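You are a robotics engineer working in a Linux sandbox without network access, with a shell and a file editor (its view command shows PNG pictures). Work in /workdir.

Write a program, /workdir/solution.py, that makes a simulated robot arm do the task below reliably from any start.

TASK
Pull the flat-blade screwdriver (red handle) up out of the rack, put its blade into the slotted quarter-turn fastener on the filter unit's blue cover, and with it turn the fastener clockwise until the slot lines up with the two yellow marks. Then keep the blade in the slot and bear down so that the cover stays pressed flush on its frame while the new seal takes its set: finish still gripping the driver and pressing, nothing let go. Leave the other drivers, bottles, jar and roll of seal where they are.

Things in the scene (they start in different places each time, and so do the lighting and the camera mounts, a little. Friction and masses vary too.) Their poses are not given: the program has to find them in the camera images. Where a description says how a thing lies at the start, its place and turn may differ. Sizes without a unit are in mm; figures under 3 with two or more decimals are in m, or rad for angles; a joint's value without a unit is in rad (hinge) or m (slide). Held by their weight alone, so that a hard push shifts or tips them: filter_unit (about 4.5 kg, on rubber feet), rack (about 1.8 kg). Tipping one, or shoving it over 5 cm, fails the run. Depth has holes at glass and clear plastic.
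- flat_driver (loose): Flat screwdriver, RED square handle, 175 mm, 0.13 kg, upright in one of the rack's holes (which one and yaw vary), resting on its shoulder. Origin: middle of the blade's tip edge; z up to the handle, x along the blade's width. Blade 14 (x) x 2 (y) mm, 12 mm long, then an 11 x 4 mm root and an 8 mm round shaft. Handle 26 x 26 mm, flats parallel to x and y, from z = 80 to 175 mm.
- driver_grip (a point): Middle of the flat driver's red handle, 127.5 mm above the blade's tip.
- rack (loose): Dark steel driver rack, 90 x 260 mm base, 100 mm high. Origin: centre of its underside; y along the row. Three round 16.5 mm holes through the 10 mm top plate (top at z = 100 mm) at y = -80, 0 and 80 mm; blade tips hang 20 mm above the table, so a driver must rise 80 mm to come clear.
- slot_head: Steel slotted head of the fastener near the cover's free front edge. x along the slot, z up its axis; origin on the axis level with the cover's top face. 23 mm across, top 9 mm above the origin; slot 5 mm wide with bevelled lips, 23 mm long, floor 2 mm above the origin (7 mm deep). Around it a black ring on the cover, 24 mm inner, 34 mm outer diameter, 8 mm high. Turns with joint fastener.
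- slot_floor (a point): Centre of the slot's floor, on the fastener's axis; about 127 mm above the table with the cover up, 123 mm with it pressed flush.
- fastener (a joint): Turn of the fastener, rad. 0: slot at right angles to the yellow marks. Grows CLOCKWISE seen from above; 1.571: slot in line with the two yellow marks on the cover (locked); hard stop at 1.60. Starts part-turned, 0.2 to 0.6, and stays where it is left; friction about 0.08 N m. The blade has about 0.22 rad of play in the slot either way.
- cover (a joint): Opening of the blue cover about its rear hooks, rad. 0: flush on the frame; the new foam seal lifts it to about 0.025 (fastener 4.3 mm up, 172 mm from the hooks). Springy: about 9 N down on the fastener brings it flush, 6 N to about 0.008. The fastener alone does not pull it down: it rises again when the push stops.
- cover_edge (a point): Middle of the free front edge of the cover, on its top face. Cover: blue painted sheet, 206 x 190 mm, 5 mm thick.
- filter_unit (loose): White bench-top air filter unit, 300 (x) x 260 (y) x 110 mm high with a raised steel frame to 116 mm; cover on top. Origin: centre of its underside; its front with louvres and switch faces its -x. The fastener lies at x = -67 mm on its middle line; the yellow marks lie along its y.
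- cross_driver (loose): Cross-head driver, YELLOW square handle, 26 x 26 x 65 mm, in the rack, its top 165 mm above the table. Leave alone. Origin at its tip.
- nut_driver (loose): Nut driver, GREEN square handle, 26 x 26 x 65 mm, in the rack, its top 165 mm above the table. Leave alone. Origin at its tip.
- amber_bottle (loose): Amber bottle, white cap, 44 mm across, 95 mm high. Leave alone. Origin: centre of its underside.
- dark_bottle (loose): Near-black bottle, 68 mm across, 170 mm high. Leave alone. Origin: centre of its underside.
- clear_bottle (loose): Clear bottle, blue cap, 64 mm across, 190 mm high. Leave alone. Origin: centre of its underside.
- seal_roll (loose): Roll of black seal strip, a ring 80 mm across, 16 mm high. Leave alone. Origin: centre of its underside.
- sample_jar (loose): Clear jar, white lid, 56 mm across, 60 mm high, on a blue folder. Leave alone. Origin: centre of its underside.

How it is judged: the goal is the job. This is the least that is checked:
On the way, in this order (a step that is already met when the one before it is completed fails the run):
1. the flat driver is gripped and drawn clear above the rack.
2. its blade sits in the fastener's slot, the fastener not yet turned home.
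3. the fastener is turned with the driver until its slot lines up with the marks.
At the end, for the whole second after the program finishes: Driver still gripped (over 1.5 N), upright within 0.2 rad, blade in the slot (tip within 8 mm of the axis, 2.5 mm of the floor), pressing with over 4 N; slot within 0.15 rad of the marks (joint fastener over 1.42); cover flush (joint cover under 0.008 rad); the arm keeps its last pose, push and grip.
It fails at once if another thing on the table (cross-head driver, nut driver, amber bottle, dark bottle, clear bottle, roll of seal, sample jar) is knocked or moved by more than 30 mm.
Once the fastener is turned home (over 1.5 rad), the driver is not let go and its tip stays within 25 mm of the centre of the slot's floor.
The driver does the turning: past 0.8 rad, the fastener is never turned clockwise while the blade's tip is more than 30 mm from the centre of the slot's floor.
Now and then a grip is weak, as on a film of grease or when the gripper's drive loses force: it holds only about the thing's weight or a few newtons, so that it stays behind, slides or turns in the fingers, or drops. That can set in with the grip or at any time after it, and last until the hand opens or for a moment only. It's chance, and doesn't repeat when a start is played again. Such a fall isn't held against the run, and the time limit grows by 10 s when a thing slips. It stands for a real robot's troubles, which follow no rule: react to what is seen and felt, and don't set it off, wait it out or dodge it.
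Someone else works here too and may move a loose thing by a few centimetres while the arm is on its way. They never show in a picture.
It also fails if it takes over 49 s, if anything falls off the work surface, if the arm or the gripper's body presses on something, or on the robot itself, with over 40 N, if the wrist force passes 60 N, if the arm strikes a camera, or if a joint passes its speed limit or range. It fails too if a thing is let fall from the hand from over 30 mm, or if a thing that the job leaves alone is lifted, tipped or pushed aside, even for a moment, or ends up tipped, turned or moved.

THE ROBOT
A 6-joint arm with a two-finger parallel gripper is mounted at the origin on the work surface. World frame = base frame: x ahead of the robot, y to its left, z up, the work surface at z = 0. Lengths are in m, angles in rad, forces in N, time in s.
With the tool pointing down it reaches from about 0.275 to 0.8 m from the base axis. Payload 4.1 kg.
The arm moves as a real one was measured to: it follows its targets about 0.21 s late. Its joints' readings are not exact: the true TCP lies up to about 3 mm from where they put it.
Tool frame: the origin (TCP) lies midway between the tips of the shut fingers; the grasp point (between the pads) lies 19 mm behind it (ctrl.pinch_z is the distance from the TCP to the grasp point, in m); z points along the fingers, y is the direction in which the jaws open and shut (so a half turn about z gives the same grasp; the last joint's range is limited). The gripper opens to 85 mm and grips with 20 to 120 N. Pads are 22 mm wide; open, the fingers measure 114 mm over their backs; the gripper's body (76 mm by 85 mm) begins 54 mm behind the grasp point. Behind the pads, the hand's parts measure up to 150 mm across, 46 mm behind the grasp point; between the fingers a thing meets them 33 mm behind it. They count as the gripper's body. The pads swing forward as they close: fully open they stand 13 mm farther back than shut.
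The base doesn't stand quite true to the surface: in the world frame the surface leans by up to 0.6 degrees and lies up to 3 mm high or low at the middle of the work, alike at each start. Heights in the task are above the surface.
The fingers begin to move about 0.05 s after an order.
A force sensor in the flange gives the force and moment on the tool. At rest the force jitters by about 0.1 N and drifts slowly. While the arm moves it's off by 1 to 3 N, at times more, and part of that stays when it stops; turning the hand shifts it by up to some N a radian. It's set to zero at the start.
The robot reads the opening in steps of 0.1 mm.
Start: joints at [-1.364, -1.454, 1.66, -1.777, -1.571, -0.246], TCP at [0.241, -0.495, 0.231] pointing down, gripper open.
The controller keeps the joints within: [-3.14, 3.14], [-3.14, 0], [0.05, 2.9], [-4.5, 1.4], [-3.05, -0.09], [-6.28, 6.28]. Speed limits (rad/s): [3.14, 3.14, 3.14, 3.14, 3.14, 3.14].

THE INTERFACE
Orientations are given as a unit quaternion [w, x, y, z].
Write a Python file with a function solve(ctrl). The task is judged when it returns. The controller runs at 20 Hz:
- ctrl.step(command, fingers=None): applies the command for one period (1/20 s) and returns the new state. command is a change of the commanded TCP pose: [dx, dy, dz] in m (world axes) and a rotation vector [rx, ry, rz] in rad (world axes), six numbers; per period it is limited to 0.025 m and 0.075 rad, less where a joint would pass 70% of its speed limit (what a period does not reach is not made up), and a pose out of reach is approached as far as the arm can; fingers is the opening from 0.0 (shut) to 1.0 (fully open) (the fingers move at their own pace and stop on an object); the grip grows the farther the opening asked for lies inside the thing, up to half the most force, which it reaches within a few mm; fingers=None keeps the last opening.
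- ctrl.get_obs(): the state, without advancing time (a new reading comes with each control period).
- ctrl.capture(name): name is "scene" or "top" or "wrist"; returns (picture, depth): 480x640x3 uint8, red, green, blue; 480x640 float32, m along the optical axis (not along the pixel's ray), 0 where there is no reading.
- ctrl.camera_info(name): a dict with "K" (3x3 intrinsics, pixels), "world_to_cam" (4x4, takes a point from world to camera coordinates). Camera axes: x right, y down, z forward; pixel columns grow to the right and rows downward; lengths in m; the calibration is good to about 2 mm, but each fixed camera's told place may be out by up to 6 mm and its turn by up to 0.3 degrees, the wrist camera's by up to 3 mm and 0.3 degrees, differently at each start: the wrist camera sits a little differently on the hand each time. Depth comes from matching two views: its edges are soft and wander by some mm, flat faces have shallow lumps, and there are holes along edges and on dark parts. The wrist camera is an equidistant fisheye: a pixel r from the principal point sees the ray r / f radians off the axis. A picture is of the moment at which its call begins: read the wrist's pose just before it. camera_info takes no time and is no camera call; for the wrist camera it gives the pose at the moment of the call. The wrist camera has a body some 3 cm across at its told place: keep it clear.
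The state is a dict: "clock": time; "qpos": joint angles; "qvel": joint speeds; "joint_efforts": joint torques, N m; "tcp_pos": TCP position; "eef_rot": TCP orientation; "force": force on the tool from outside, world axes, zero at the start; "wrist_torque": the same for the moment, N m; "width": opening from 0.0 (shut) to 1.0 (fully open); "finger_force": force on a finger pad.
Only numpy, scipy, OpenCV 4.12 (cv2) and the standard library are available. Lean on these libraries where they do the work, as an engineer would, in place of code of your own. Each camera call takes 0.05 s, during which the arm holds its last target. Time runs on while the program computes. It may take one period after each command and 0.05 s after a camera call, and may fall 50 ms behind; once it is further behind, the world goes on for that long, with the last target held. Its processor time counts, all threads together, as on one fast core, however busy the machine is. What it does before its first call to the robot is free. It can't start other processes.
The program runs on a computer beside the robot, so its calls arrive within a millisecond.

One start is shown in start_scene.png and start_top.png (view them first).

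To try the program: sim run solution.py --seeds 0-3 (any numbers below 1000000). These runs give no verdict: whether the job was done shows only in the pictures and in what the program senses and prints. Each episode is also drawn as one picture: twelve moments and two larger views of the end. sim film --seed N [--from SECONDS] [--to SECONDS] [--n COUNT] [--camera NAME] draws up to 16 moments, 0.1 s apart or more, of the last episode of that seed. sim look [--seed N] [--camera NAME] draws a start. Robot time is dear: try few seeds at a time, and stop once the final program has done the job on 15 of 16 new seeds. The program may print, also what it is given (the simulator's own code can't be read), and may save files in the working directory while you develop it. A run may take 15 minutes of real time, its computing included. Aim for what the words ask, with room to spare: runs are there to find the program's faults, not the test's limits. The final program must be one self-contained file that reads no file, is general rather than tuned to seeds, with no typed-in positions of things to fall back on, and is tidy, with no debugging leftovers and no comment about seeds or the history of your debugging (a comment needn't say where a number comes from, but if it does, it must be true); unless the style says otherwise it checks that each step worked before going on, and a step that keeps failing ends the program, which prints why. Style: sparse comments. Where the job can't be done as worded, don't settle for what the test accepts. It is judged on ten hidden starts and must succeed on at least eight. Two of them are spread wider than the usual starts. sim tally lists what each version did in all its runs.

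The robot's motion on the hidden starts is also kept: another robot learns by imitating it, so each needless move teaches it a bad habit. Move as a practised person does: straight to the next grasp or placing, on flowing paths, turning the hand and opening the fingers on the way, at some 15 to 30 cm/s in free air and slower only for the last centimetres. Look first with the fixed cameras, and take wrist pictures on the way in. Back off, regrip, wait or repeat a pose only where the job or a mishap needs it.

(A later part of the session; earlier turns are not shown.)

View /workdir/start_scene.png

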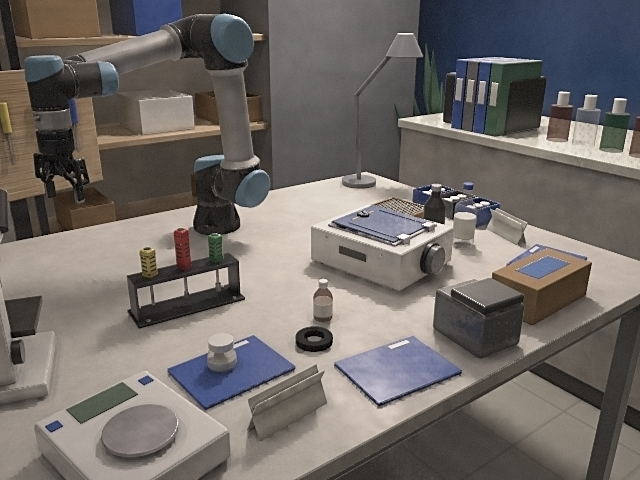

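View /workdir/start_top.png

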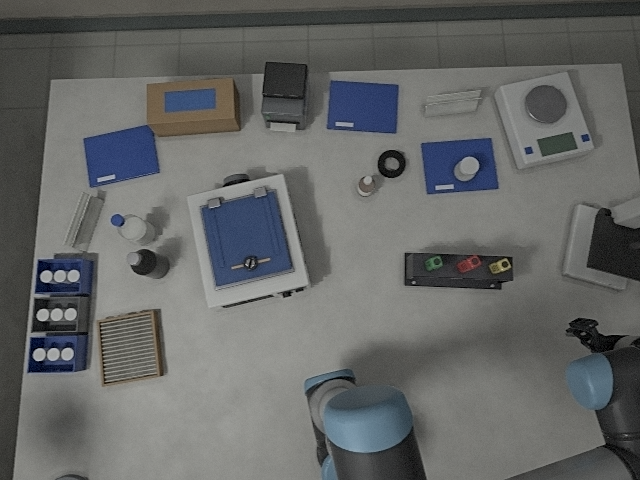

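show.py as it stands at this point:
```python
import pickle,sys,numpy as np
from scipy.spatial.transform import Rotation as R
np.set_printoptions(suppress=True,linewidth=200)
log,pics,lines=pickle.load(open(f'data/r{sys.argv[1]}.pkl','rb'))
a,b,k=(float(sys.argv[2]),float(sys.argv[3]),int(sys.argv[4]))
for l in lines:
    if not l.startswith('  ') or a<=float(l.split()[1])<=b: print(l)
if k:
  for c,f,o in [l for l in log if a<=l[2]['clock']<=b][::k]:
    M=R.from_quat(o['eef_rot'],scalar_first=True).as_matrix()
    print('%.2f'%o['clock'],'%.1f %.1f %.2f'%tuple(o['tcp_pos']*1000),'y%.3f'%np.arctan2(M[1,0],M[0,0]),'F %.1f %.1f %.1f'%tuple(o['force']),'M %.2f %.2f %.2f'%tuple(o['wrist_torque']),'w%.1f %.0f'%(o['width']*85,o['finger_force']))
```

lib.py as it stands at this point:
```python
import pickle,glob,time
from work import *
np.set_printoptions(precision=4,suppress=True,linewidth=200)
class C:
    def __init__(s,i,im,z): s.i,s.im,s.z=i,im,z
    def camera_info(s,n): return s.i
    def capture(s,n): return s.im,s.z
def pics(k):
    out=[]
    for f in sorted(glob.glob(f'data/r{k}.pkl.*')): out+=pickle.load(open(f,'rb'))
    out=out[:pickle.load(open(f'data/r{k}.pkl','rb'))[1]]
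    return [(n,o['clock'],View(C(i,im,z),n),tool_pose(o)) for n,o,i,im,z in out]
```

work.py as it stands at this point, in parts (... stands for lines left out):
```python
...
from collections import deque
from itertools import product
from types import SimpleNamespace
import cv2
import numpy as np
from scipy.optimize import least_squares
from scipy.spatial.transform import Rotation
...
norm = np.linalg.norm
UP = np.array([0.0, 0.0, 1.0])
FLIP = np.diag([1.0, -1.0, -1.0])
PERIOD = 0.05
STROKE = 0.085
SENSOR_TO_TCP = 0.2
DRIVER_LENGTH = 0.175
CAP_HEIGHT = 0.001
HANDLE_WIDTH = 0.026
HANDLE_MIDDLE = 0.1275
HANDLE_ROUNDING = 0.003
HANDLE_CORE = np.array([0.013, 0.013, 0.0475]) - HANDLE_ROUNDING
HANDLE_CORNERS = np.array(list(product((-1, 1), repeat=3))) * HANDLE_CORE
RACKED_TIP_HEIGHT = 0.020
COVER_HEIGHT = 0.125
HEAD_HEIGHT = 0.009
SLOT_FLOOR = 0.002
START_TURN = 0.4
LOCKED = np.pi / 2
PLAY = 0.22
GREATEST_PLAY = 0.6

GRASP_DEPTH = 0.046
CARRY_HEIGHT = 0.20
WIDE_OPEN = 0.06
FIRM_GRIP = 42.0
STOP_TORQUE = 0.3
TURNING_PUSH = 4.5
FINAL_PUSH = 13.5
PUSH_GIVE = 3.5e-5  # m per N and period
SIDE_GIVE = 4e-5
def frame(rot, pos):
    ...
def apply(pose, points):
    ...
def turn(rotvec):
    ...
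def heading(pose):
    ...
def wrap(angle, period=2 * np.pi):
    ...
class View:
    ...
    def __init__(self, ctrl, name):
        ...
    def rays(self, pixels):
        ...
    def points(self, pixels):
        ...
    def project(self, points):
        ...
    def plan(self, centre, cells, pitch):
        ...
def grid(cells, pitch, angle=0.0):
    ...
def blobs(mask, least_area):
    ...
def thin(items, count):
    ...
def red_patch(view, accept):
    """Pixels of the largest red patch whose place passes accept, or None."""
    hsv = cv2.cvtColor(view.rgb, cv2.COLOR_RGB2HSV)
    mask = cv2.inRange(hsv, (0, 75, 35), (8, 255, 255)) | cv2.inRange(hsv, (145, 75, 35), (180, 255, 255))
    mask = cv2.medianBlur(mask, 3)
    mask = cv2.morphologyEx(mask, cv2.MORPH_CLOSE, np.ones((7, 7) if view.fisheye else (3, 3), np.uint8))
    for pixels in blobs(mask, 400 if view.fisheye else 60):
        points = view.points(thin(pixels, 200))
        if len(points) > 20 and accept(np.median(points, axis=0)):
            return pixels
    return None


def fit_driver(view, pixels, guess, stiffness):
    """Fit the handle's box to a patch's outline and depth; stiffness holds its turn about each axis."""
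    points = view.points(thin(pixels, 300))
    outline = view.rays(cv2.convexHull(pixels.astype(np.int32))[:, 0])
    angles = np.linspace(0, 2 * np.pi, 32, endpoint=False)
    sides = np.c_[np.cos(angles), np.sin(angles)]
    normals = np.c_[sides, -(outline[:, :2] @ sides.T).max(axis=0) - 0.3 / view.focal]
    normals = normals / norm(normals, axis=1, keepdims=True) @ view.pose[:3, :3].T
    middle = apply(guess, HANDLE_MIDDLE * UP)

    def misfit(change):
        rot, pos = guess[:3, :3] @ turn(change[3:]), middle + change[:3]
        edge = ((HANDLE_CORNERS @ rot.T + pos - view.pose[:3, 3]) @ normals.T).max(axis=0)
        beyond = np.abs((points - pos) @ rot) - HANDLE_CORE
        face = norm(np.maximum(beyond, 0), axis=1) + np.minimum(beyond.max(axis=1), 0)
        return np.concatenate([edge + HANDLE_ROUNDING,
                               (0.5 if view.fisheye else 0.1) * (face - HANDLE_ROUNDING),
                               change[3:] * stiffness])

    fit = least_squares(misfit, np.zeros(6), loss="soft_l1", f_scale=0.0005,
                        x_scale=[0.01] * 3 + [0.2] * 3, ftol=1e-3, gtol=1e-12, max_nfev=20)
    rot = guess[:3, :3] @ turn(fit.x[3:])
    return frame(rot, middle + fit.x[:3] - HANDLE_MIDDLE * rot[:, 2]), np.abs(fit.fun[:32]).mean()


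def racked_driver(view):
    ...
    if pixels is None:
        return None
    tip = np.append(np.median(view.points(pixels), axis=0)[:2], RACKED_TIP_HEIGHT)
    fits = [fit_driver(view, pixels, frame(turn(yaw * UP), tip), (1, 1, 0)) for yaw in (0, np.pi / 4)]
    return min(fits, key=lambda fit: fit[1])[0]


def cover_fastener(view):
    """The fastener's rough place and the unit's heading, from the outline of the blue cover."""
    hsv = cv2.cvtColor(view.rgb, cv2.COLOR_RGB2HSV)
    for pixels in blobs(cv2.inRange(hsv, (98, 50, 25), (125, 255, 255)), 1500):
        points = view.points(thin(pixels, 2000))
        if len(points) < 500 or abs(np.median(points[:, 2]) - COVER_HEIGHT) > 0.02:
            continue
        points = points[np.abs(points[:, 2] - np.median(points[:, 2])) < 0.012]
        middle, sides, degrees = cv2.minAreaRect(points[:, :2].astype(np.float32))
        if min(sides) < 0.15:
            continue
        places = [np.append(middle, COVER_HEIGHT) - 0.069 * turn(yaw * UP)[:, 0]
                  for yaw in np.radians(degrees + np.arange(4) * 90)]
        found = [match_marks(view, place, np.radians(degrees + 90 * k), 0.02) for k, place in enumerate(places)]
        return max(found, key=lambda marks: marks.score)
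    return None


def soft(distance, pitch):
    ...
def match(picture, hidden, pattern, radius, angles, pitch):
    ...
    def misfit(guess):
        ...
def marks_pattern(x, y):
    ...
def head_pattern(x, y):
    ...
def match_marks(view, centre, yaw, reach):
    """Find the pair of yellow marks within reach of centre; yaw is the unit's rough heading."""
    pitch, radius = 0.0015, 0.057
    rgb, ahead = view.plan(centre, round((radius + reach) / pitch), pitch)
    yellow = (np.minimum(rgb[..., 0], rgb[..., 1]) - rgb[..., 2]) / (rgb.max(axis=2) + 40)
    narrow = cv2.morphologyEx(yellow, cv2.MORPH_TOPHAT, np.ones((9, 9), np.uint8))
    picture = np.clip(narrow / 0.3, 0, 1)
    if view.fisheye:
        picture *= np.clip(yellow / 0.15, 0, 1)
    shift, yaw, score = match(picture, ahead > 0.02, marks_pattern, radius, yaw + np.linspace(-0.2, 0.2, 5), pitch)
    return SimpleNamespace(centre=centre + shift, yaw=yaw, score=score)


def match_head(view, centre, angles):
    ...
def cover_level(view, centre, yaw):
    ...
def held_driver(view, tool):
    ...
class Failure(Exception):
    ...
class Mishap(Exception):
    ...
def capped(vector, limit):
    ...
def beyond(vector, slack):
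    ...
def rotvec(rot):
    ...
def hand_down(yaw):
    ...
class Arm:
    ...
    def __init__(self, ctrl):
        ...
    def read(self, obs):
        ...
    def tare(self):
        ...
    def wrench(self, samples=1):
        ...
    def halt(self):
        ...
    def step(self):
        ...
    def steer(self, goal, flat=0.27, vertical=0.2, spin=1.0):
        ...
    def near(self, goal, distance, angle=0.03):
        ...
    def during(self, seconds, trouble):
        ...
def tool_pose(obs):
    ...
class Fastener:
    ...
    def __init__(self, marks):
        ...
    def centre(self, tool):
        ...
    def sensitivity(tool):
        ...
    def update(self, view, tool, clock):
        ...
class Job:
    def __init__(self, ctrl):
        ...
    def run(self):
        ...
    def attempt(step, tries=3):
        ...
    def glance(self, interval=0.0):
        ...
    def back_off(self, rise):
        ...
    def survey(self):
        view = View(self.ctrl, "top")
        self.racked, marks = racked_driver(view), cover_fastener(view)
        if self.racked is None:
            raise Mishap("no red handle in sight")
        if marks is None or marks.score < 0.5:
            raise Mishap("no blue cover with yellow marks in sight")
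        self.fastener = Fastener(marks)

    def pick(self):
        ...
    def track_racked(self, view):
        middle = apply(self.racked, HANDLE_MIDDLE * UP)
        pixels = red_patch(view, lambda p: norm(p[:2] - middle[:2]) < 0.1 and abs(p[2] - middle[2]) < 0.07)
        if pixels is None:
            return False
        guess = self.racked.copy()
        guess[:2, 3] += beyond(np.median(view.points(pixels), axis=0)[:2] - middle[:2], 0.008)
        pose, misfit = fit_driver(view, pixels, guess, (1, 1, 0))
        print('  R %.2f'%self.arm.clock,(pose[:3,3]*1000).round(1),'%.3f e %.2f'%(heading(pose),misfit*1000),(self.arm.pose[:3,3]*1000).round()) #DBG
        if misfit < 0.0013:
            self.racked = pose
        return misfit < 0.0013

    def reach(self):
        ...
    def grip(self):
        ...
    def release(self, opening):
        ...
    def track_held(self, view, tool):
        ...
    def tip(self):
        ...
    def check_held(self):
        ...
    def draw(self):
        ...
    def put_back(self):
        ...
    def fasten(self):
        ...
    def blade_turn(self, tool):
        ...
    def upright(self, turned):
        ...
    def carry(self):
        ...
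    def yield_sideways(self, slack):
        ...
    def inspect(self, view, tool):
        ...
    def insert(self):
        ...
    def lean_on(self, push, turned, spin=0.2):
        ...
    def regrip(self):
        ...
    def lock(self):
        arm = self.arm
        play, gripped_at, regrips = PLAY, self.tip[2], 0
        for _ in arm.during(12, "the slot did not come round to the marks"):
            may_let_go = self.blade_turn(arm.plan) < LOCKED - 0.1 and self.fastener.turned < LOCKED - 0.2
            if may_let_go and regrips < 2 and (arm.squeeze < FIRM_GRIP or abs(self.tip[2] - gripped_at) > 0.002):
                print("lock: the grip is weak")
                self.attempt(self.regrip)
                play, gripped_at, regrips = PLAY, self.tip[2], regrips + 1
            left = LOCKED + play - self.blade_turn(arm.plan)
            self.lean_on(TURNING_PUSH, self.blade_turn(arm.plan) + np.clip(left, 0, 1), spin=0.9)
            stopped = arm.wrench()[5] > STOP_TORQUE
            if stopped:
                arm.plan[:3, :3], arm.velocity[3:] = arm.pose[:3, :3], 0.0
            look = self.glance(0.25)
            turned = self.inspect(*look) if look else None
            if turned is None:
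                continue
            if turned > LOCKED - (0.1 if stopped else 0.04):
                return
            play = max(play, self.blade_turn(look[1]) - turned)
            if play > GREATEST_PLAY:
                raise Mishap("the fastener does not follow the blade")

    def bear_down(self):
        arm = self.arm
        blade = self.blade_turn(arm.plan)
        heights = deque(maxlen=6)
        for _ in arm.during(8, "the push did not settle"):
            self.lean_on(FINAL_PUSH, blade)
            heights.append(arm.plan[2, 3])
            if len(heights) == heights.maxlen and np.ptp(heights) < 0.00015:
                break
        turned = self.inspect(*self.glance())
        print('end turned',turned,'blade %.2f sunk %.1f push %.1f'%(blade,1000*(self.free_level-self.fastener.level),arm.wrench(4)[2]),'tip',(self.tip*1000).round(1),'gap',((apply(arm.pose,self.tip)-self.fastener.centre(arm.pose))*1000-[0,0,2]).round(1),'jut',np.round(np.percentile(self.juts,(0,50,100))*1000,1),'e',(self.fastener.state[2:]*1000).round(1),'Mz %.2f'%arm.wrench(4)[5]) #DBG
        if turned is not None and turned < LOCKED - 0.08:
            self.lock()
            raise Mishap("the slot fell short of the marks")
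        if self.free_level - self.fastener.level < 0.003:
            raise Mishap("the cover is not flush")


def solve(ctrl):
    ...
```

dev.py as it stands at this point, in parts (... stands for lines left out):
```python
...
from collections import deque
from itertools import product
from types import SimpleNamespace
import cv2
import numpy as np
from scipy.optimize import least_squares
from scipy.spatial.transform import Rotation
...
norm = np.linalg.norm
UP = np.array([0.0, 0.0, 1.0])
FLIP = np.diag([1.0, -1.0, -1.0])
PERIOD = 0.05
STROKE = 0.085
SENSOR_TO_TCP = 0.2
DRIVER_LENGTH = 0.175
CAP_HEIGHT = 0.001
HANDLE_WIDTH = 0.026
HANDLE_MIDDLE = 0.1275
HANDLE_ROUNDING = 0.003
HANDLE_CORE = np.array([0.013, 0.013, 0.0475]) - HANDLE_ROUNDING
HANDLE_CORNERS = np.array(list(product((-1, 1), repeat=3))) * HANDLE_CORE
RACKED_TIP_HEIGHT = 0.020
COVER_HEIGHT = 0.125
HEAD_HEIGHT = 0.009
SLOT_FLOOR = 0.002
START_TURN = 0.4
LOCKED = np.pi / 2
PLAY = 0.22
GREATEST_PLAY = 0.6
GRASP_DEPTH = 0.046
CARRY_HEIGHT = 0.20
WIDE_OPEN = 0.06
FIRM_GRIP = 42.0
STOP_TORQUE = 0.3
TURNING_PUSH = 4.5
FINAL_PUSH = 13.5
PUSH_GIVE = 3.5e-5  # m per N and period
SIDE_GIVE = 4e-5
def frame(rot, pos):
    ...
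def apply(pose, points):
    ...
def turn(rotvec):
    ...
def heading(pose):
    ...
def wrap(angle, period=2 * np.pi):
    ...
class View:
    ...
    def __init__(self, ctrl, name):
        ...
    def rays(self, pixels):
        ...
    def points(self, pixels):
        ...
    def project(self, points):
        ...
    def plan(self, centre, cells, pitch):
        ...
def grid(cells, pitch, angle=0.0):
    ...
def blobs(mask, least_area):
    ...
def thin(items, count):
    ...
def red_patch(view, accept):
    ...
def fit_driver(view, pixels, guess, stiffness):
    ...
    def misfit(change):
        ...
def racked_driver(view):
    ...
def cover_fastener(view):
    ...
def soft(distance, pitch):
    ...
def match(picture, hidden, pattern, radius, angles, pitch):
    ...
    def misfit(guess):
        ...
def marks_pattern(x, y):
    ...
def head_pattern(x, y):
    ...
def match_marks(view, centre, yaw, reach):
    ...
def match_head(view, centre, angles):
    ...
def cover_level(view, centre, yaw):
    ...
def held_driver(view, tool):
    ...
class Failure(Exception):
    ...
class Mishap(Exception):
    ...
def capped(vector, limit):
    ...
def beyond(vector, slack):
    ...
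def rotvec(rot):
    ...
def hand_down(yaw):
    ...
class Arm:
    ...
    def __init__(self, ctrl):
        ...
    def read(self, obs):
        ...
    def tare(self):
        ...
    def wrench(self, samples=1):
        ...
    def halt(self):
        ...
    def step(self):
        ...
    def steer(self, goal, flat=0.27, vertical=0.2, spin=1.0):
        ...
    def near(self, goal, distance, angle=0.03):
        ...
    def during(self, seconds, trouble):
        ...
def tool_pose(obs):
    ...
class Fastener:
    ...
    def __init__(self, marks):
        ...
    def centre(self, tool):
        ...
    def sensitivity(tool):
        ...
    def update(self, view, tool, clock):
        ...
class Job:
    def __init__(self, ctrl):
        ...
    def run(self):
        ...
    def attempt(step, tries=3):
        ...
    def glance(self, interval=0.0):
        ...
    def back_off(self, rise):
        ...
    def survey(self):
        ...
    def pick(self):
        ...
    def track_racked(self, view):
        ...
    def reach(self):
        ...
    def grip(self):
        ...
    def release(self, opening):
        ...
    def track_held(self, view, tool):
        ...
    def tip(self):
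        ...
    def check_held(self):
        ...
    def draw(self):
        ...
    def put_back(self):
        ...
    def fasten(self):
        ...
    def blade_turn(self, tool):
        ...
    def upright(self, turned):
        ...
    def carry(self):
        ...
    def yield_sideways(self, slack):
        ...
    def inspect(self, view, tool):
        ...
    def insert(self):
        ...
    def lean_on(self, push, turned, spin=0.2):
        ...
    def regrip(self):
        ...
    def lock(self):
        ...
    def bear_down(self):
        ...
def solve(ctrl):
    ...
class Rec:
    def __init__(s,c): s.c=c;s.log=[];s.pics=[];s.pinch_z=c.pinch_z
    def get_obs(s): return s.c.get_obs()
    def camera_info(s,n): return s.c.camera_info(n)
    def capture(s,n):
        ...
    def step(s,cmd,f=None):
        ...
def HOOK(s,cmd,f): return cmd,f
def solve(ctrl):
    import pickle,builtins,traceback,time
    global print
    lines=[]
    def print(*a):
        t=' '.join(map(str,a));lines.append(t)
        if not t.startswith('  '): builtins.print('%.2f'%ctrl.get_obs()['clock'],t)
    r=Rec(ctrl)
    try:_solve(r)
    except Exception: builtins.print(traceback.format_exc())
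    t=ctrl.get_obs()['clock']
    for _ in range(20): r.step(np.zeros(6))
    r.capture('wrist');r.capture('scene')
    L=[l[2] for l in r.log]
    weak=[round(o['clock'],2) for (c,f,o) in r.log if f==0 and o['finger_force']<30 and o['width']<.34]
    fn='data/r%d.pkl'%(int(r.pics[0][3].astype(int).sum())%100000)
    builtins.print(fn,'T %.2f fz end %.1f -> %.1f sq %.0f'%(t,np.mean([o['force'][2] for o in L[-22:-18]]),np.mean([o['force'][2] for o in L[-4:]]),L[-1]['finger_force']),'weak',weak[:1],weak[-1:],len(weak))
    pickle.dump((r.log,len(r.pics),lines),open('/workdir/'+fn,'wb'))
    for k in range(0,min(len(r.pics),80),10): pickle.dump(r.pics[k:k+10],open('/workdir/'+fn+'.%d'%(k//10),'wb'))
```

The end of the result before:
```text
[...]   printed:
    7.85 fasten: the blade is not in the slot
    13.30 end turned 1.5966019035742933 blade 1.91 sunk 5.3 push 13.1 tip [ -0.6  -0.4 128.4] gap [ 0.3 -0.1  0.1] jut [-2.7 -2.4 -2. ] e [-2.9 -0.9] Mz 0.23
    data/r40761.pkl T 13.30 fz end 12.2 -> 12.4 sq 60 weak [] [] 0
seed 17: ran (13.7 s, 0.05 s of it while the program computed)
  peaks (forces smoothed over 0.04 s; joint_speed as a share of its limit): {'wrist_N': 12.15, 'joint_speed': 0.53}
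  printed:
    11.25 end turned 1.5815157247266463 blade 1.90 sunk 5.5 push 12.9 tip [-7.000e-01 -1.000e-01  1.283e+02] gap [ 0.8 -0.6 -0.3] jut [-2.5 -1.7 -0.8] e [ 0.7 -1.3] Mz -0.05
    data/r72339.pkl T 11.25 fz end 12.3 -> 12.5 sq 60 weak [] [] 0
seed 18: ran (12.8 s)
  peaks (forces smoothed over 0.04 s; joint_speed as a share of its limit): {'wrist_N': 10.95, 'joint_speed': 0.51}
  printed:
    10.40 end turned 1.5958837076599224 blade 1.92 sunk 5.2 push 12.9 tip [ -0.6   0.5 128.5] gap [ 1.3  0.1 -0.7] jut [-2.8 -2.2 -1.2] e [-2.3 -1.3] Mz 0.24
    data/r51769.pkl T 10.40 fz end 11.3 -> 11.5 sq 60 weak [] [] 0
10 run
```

```bash
cd /workdir; python3 show.py 67692 6.2 7 1; python3 show.py 96477 6.6 10 2 | grep -v '^  H'; cat > t6.py <<'E'
from lib import *
P=pics(90612)
v=P[0][2]
cv2.imwrite('a.png',np.hstack([cv2.resize(v.rgb[...,::-1],None,fx=1.5,fy=1.5),cv2.resize(P[-1][2].rgb[...,::-1],None,fx=1.5,fy=1.5)]))
red_patch(v,lambda p:print(p))
E
python3 t6.py
```

View /workdir/a.png

```text
  H 6.20 1.0 0.6 128.5 lean 0.007 jut -2.3 sq 59
  H 6.50 -0.2 0.6 130.6 lean -0.001 jut -2.6 sq 7
  H 6.80 -0.9 0.7 134.3 lean -0.005 jut -2.4 sq 64
  F 6.80 [434.3 262.3 128.5] [-5.4 -0.2] [0.  0.1] yaw 0.149 sc 0.98 turn 0.564 sc 0.90 [-0.2 -0.7  0. ]
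  H 7.00 -1.0 0.9 134.3 lean -0.007 jut -2.7 sq 64
  F 7.00 [433.7 261.8 128.4] [-0.5 -0.5] [ 0.1 -0.1] yaw 0.150 sc 0.98 turn 0.577 sc 0.87 [-0.4  0.   0. ]
end turned 1.5816189169376802 blade 1.91 sunk 5.3 push 13.0 tip [ -0.8   0.6 134.3] gap [ 0.2 -0.4 -0.4] jut [-3.  -2.5 -2.3] e [-0.4  0.3] Mz -0.01
6.20 475.9 68.4 328.40 y-1.712 F -1.0 -1.2 -3.0 M 0.03 -0.01 -0.02 w25.3 59
6.30 471.1 95.0 328.45 y-1.762 F -1.6 -1.1 -1.4 M 0.19 0.03 -0.02 w25.3 59
6.35 469.0 106.5 328.45 y-1.777 F -1.4 -3.0 -1.6 M -0.14 -0.03 -0.02 w25.3 59
6.40 466.7 119.6 328.29 y-1.789 F -2.0 -2.7 -1.4 M -0.06 -0.02 -0.02 w25.5 43
6.45 464.4 133.7 327.62 y-1.796 F -1.4 -2.0 -1.5 M 0.00 -0.01 -0.02 w25.8 10
6.50 461.9 147.9 326.24 y-1.801 F 0.2 -0.5 -0.0 M 0.06 -0.01 -0.01 w25.8 7
6.60 457.1 173.9 321.27 y-1.805 F -1.5 -0.5 -2.1 M 0.20 0.03 -0.02 w25.2 64
6.65 455.1 184.9 318.47 y-1.807 F -1.6 -1.5 -1.0 M -0.08 -0.03 -0.02 w25.2 64
6.70 453.0 196.4 314.85 y-1.808 F -0.8 -1.9 -1.6 M 0.06 -0.01 -0.01 w25.2 64
6.75 451.0 207.6 310.78 y-1.808 F -0.8 -1.4 -2.5 M 0.10 0.01 -0.02 w25.2 64
6.80 449.0 217.7 306.76 y-1.808 F -1.4 -1.8 -2.1 M 0.12 0.00 -0.03 w25.2 64
6.90 445.7 234.3 300.30 y-1.808 F -0.9 -0.8 -1.9 M 0.17 0.01 -0.02 w25.2 64
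6.95 444.2 240.3 298.01 y-1.812 F -1.1 -2.0 -1.3 M 0.05 -0.07 -0.01 w25.2 64
7.00 442.2 245.8 295.71 y-1.822 F -2.6 -1.6 -1.2 M 0.09 -0.02 -0.01 w25.2 64
  F 7.50 [423.5 241.5 127. ] [-17.8 -26.4] [ 1.9 -0.8] yaw 6.125 sc 0.97 turn 0.574 sc 0.91 [-0.1  0.3  0. ]
  G 7.50 [17.9 26.5 -2.4] blade 0.594 0.5737810673891772
fasten: the blade is not in the slot
  F 7.95 [423.6 241.5 129.3] [0.1 0. ] [ 1.9 -0.8] yaw 6.125 sc 0.99 turn 0.585 sc 0.91 [-0.1  0.1  0. ]
  F 8.15 [423.7 241.4 129.4] [ 0.1 -0.1] [ 1.9 -0.8] yaw 6.125 sc 0.98 turn 0.584 sc 0.91 [-0.2  0.   0. ]
  F 8.35 [423.8 241.3 129.4] [ 0.1 -0.2] [ 1.9 -0.8] yaw 6.124 sc 0.98 turn 0.582 sc 0.91 [-0.2  0.   0. ]
  F 8.55 [423.9 240.9 129.4] [ 0.2 -0.4] [ 1.9 -0.8] yaw 6.120 sc 0.97 turn 0.572 sc 0.88 [-0.6 -0.1  0. ]
  F 9.50 [424.2 241.2 126.9] [0.3 0.2] [ 1.9 -0.8] yaw 6.122 sc 0.96 turn 0.578 sc 0.76 [-1.7 -0.9  0. ]
  G 9.50 [-0.3 -0.2 -0.4] blade 0.584 0.5783851676761609
  F 9.75 [424.  241.  126.9] [ 0.1 -0.2] [ 1.8 -0.9] yaw 6.123 sc 0.97 turn 0.592 sc 0.74 [-1.5 -0.3  0. ]
  G 9.75 [ 0.   0.  -0.5] blade 0.615 0.5923205440441022
  F 10.00 [424.3 241.1 127.3] [ 0.6 -0.1] [ 1.1 -0.3] yaw 6.123 sc 0.98 turn 0.591 sc 0.76 [-1.8 -0.2  0. ]
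  G 10.00 [-0.1  0.2 -0.5] blade 0.769 0.5910159600647207
end turned 1.5747230089856057 blade 1.91 sunk 5.5 push 12.9 tip [  0.5   1.  128.4] gap [ 0.4  0.5 -0.7] jut [-2.6 -2.3 -1.9] e [-0.3  0.8] Mz 0.21
6.60 442.5 267.3 271.13 y-2.309 F 2.7 3.1 -1.7 M 0.03 -0.00 -0.00 w25.3 59
6.70 442.3 267.6 269.87 y-2.317 F 2.9 3.0 -1.3 M 0.03 -0.02 -0.00 w25.3 59
6.80 442.2 267.7 268.33 y-2.321 F 2.8 2.7 -1.3 M 0.02 -0.02 -0.01 w25.3 59
6.90 442.2 267.7 266.51 y-2.322 F 2.5 2.6 -1.0 M 0.03 -0.03 -0.01 w25.3 59
7.00 442.2 267.8 264.59 y-2.323 F 3.4 2.5 -0.8 M 0.04 -0.04 -0.01 w25.3 59
7.10 442.2 267.8 262.62 y-2.323 F 3.7 2.9 -1.5 M 0.03 -0.02 -0.02 w25.3 59
7.20 442.2 267.8 260.63 y-2.323 F 3.3 2.7 -1.0 M 0.03 -0.02 -0.01 w25.3 59
7.30 442.2 267.8 258.63 y-2.323 F 3.2 3.2 -0.6 M 0.04 -0.03 -0.01 w25.3 59
7.40 442.2 267.8 256.68 y-2.323 F 2.9 3.0 1.2 M 0.06 0.10 -0.01 w25.3 59
7.50 442.3 267.8 254.94 y-2.323 F 2.6 3.2 5.3 M 0.03 0.35 -0.01 w25.3 60
7.65 442.2 267.8 255.50 y-2.323 F 3.4 3.0 0.6 M -0.02 -0.04 -0.01 w25.3 59
7.75 442.2 267.8 262.30 y-2.323 F 3.5 2.5 -0.3 M 0.02 -0.03 -0.02 w25.3 59
7.85 442.4 267.8 268.15 y-2.323 F 2.7 3.0 -0.9 M 0.01 -0.01 -0.01 w25.3 59
7.95 442.3 267.8 270.94 y-2.323 F 3.2 3.1 -1.2 M 0.03 -0.02 0.01 w25.3 59
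8.10 441.3 266.5 274.02 y-2.319 F 2.9 3.3 -1.9 M 0.15 -0.10 -0.00 w25.3 59
8.25 435.6 257.7 283.84 y-2.315 F 2.7 2.8 -0.7 M -0.00 -0.00 -0.01 w25.3 59
8.35 431.3 251.1 286.43 y-2.315 F 2.8 3.1 -0.7 M -0.01 -0.00 -0.01 w25.3 59
8.50 426.6 244.1 281.32 y-2.314 F 2.6 3.0 -0.6 M -0.02 0.01 -0.02 w25.3 59
8.65 424.9 241.8 273.41 y-2.314 F 3.3 2.6 -1.1 M 0.02 -0.01 -0.02 w25.3 59
8.75 424.7 241.2 271.07 y-2.314 F 2.9 2.1 -0.2 M 0.03 -0.03 -0.02 w25.3 59
8.85 424.6 240.9 269.33 y-2.315 F 3.1 3.0 -0.6 M 0.03 -0.02 -0.00 w25.3 59
8.95 424.5 240.7 267.49 y-2.316 F 2.9 2.8 -1.2 M 0.02 -0.02 -0.02 w25.3 59
9.05 424.5 240.7 265.57 y-2.316 F 3.7 3.4 -1.1 M 0.03 -0.02 -0.01 w25.3 59
9.15 424.5 240.7 263.60 y-2.316 F 3.0 2.4 -0.9 M 0.03 -0.03 -0.01 w25.3 59
9.25 424.5 240.7 261.60 y-2.316 F 3.0 2.9 -1.3 M 0.02 -0.02 -0.01 w25.3 59
9.35 424.5 240.7 259.61 y-2.316 F 2.9 2.6 -1.2 M 0.03 -0.01 -0.01 w25.3 59
9.45 424.6 240.7 257.76 y-2.316 F 2.4 3.2 2.7 M 0.03 0.19 -0.01 w25.3 59
9.60 424.6 240.7 256.30 y-2.316 F 2.4 2.7 5.2 M 0.02 0.39 -0.00 w25.3 60
9.70 424.7 240.8 256.68 y-2.330 F 2.9 2.3 4.6 M -0.07 0.27 -0.02 w25.3 60
9.85 424.8 240.9 257.03 y-2.394 F 3.4 3.2 4.0 M -0.06 -0.02 0.00 w25.3 59
9.95 424.8 240.9 257.14 y-2.457 F 3.2 3.1 3.4 M -0.00 -0.07 0.01 w25.3 59
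```

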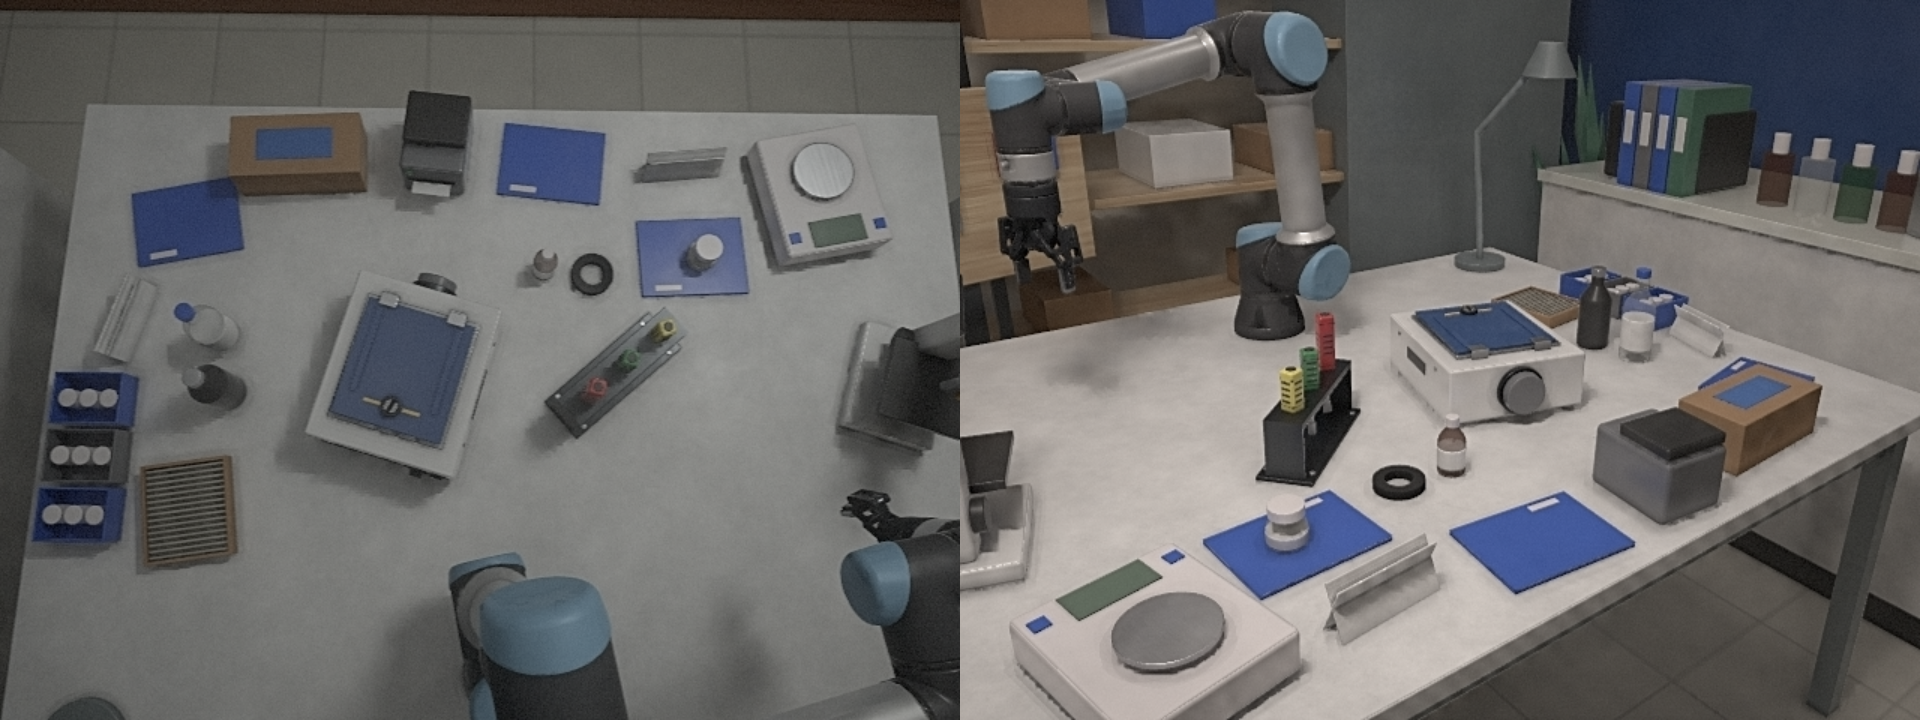

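```bash
cd /workdir; python3 - <<'E'
exec(open('ed.py').read())
rep('''    mask = cv2.inRange(hsv, (0, 75, 35), (8, 255, 255)) | cv2.inRange(hsv, (145, 75, 35), (180, 255, 255))
    mask = cv2.medianBlur(mask, 3)
''','''    mask = cv2.inRange(hsv, (0, 65, 35), (8, 255, 255)) | cv2.inRange(hsv, (145, 65, 35), (180, 255, 255))
    mask = cv2.medianBlur(mask, 3)
''')
rep('''def fit_driver(''','''def with_top_face(view, pixels):
    """Add the upright handle's top face, by its depth, to a red patch: glare can wash its colour out."""
    known = view.points(thin(pixels, 300))
    low, high = np.maximum(pixels.min(axis=0) - 50, 0), np.minimum(pixels.max(axis=0) + 50, view.depth.shape[::-1])
    window = np.mgrid[low[0]:high[0]:2, low[1]:high[1]:2].reshape(2, -1).T
    window = window[view.depth[window[:, 1], window[:, 0]] > 0]
    points = view.points(window)
    above = ((norm(points[:, :2] - np.median(known[:, :2], axis=0), axis=1) < 0.022)
             & (abs(points[:, 2] - RACKED_TIP_HEIGHT - DRIVER_LENGTH) < 0.012))
    if not above.any():
        return pixels
    return np.vstack([pixels, window[above & (abs(points[:, 2] - np.median(points[above, 2])) < 0.002)]])


def fit_driver(''')
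a=s.index('def cover_fastener');b=s.index('def soft(')
s=s[:a]+'''def unit_marks(view):
    """The fastener's rough place and the unit's heading, sought along the sides of the unit's top; or None."""
    pixels = np.mgrid[0:view.depth.shape[1]:3, 0:view.depth.shape[0]:3].T
    points = apply(view.pose, view.rays(pixels) * view.depth[::3, ::3, None])
    level = cv2.medianBlur((abs(points[..., 2] - COVER_HEIGHT + 0.005) < 0.022).astype(np.uint8), 3)
    for cells in blobs(cv2.morphologyEx(level, cv2.MORPH_OPEN, np.ones((5, 5), np.uint8)), 500):
        middle, sides, degrees = cv2.minAreaRect(points[cells[:, 1], cells[:, 0], :2].astype(np.float32))
        if min(sides) > 0.17:
            found = [match_marks(view, np.append(middle, COVER_HEIGHT) + FASTENER_X * turn(yaw * UP)[:, 0], yaw, 0.03)
                     for yaw in np.radians(degrees + 90 * np.arange(4))]
            return max(found, key=lambda marks: marks.score)
    return None


'''+s[b:]
rep("COVER_HEIGHT = 0.125\n","COVER_HEIGHT = 0.125\nFASTENER_X = -0.067\n")
rep('''        self.racked, marks = racked_driver(view), cover_fastener(view)
        if self.racked is None:
            raise Mishap("no red handle in sight")
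''','''        marks = unit_marks(view)
        self.racked = racked_driver(view)
        if self.racked is None:
            self.racked = racked_driver(View(self.ctrl, "scene"))
        if self.racked is None:
            raise Mishap("no red handle in sight")
''')
rep("no blue cover with","no cover with")
rep("fit_driver(view, pixels, guess, (1, 1, 0))","fit_driver(view, with_top_face(view, pixels), guess, (1, 1, 0))")
rep('''    picture = np.clip(narrow / 0.3, 0, 1)
    if view.fisheye:
        picture *= np.clip(yellow / 0.15, 0, 1)
''','''    picture = np.clip(narrow / 0.3, 0, 1)
    if view.fisheye:
        picture *= np.clip(yellow / 0.12, 0, 1)
''')
rep('''            turned = self.inspect(*look) if look else None
            if turned is None:
                continue
            if turned > LOCKED - (0.1 if stopped else 0.04):
                return
            play = max(play, self.blade_turn(look[1]) - turned)
''','''            if not look:
                continue
            turned, blade = self.inspect(*look), self.blade_turn(look[1])
            if turned is not None:
                if turned > LOCKED - (0.1 if stopped else 0.04):
                    return
                play = max(play, blade - turned)
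            elif stopped and blade > LOCKED + PLAY:
                return
            elif left < 0.1:
                play += 0.06
''')
rep('''print('end turned',turned,''','''print('end turned',turned and round(turned,3),''')
save()
s=open('wrap.txt').read().replace("    global print\n","    global print\n    np.set_printoptions(suppress=True)\n");open('wrap.txt','w').write(s)
E
cat work.py wrap.txt > dev.py
cat > t7.py <<'E'
from lib import *
import sys
ims=[]
for f in sorted(glob.glob('data/r*.pkl')):
    k=f[6:-4];P=pics(k);t=time.time();m=unit_marks(P[0][2]);t1=time.time();r=racked_driver(P[0][2])
    log=pickle.load(open(f,'rb'))[0]
    g=[o for c,ff,o in log if ff==0]
    print(k,m.centre,'%.2f %.2f t %.3f %.3f'%(wrap(m.yaw),m.score,t1-t,time.time()-t1),None if r is None else (r[:3,3]-g[0]['tcp_pos'],round(wrap(heading(r)-heading(tool_pose(g[0])),np.pi/2),2),round(heading(tool_pose(g[0])),2)) if g else r[:3,3])
    if not g: print(racked_driver(P[-1][2]));continue
    T=np.array([o['clock'] for c,ff,o in log]);X=np.array([o['tcp_pos'] for c,ff,o in log]);Y=np.unwrap([heading(tool_pose(o)) for c,ff,o in log])
    im=np.full((170,1500,3),255,np.uint8)
    for s_ in range(15): im[:,s_*100]=200
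    for s_ in range(4): im[160-s_*50]=200
    for val,col in ((norm(np.diff(X,axis=0),axis=1)/np.diff(T)*500,(0,0,0)),(abs(np.diff(Y))/np.diff(T)*100,(0,0,255)),((X[1:,2]-.14)*700,(255,0,0))):
        cv2.polylines(im,[np.c_[T[1:]*100,160-val].astype(np.int32)],False,col)
    ims.append(im)
cv2.imwrite('a.png',np.vstack(ims[:8]))
E
OMP_NUM_THREADS=1 python3 t7.py
```

View /workdir/a.png

```text
14135 [0.4433 0.2757 0.125 ] -0.19 0.48 t 0.093 0.041 (array([-0.0016,  0.0031, -0.1383]), np.float64(0.24), np.float64(-1.71))
40761 [0.4713 0.1552 0.125 ] -0.13 0.52 t 0.070 0.042 (array([-0.0036, -0.0094, -0.1369]), np.float64(-0.11), np.float64(-1.07))
51769 [0.4365 0.1287 0.125 ] -0.25 0.85 t 0.068 0.026 (array([ 0.0015,  0.0002, -0.1412]), np.float64(0.13), np.float64(-1.01))
55595 [0.462  0.2007 0.125 ] -0.24 0.53 t 0.068 0.029 (array([-0.0041, -0.0033, -0.1327]), np.float64(-0.08), np.float64(-1.23))
67692 [0.4831 0.1948 0.125 ] 1.88 0.38 t 0.091 0.045 (array([ 0.0052,  0.0034, -0.1302]), np.float64(0.06), np.float64(-1.48))
71330 [0.59   0.1866 0.125 ] -3.03 0.20 t 0.070 0.034 (array([-0.0015,  0.0026, -0.1327]), np.float64(0.26), np.float64(-1.15))
72339 [0.4627 0.1397 0.125 ] -0.08 0.86 t 0.051 0.027 (array([-0.0094,  0.0067, -0.1382]), np.float64(-0.26), np.float64(-1.17))
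89303 [0.4883 0.1103 0.125 ] -0.28 0.84 t 0.063 0.025 (array([-0.0044, -0.005 , -0.1289]), np.float64(0.04), np.float64(-1.74))
90612 [0.4334 0.2    0.125 ] -0.27 0.82 t 0.058 0.019 [ 0.4633 -0.1302  0.0185]
[[ 0.9899  0.1416 -0.0001  0.4618]
 [-0.1416  0.9899  0.     -0.1291]
 [ 0.0001 -0.      1.      0.0105]
 [ 0.      0.      0.      1.    ]]
96477 [0.435  0.2044 0.125 ] -0.13 0.51 t 0.058 0.021 (array([ 0.0029,  0.0024, -0.1286]), np.float64(-0.08), np.float64(-1.24))
```

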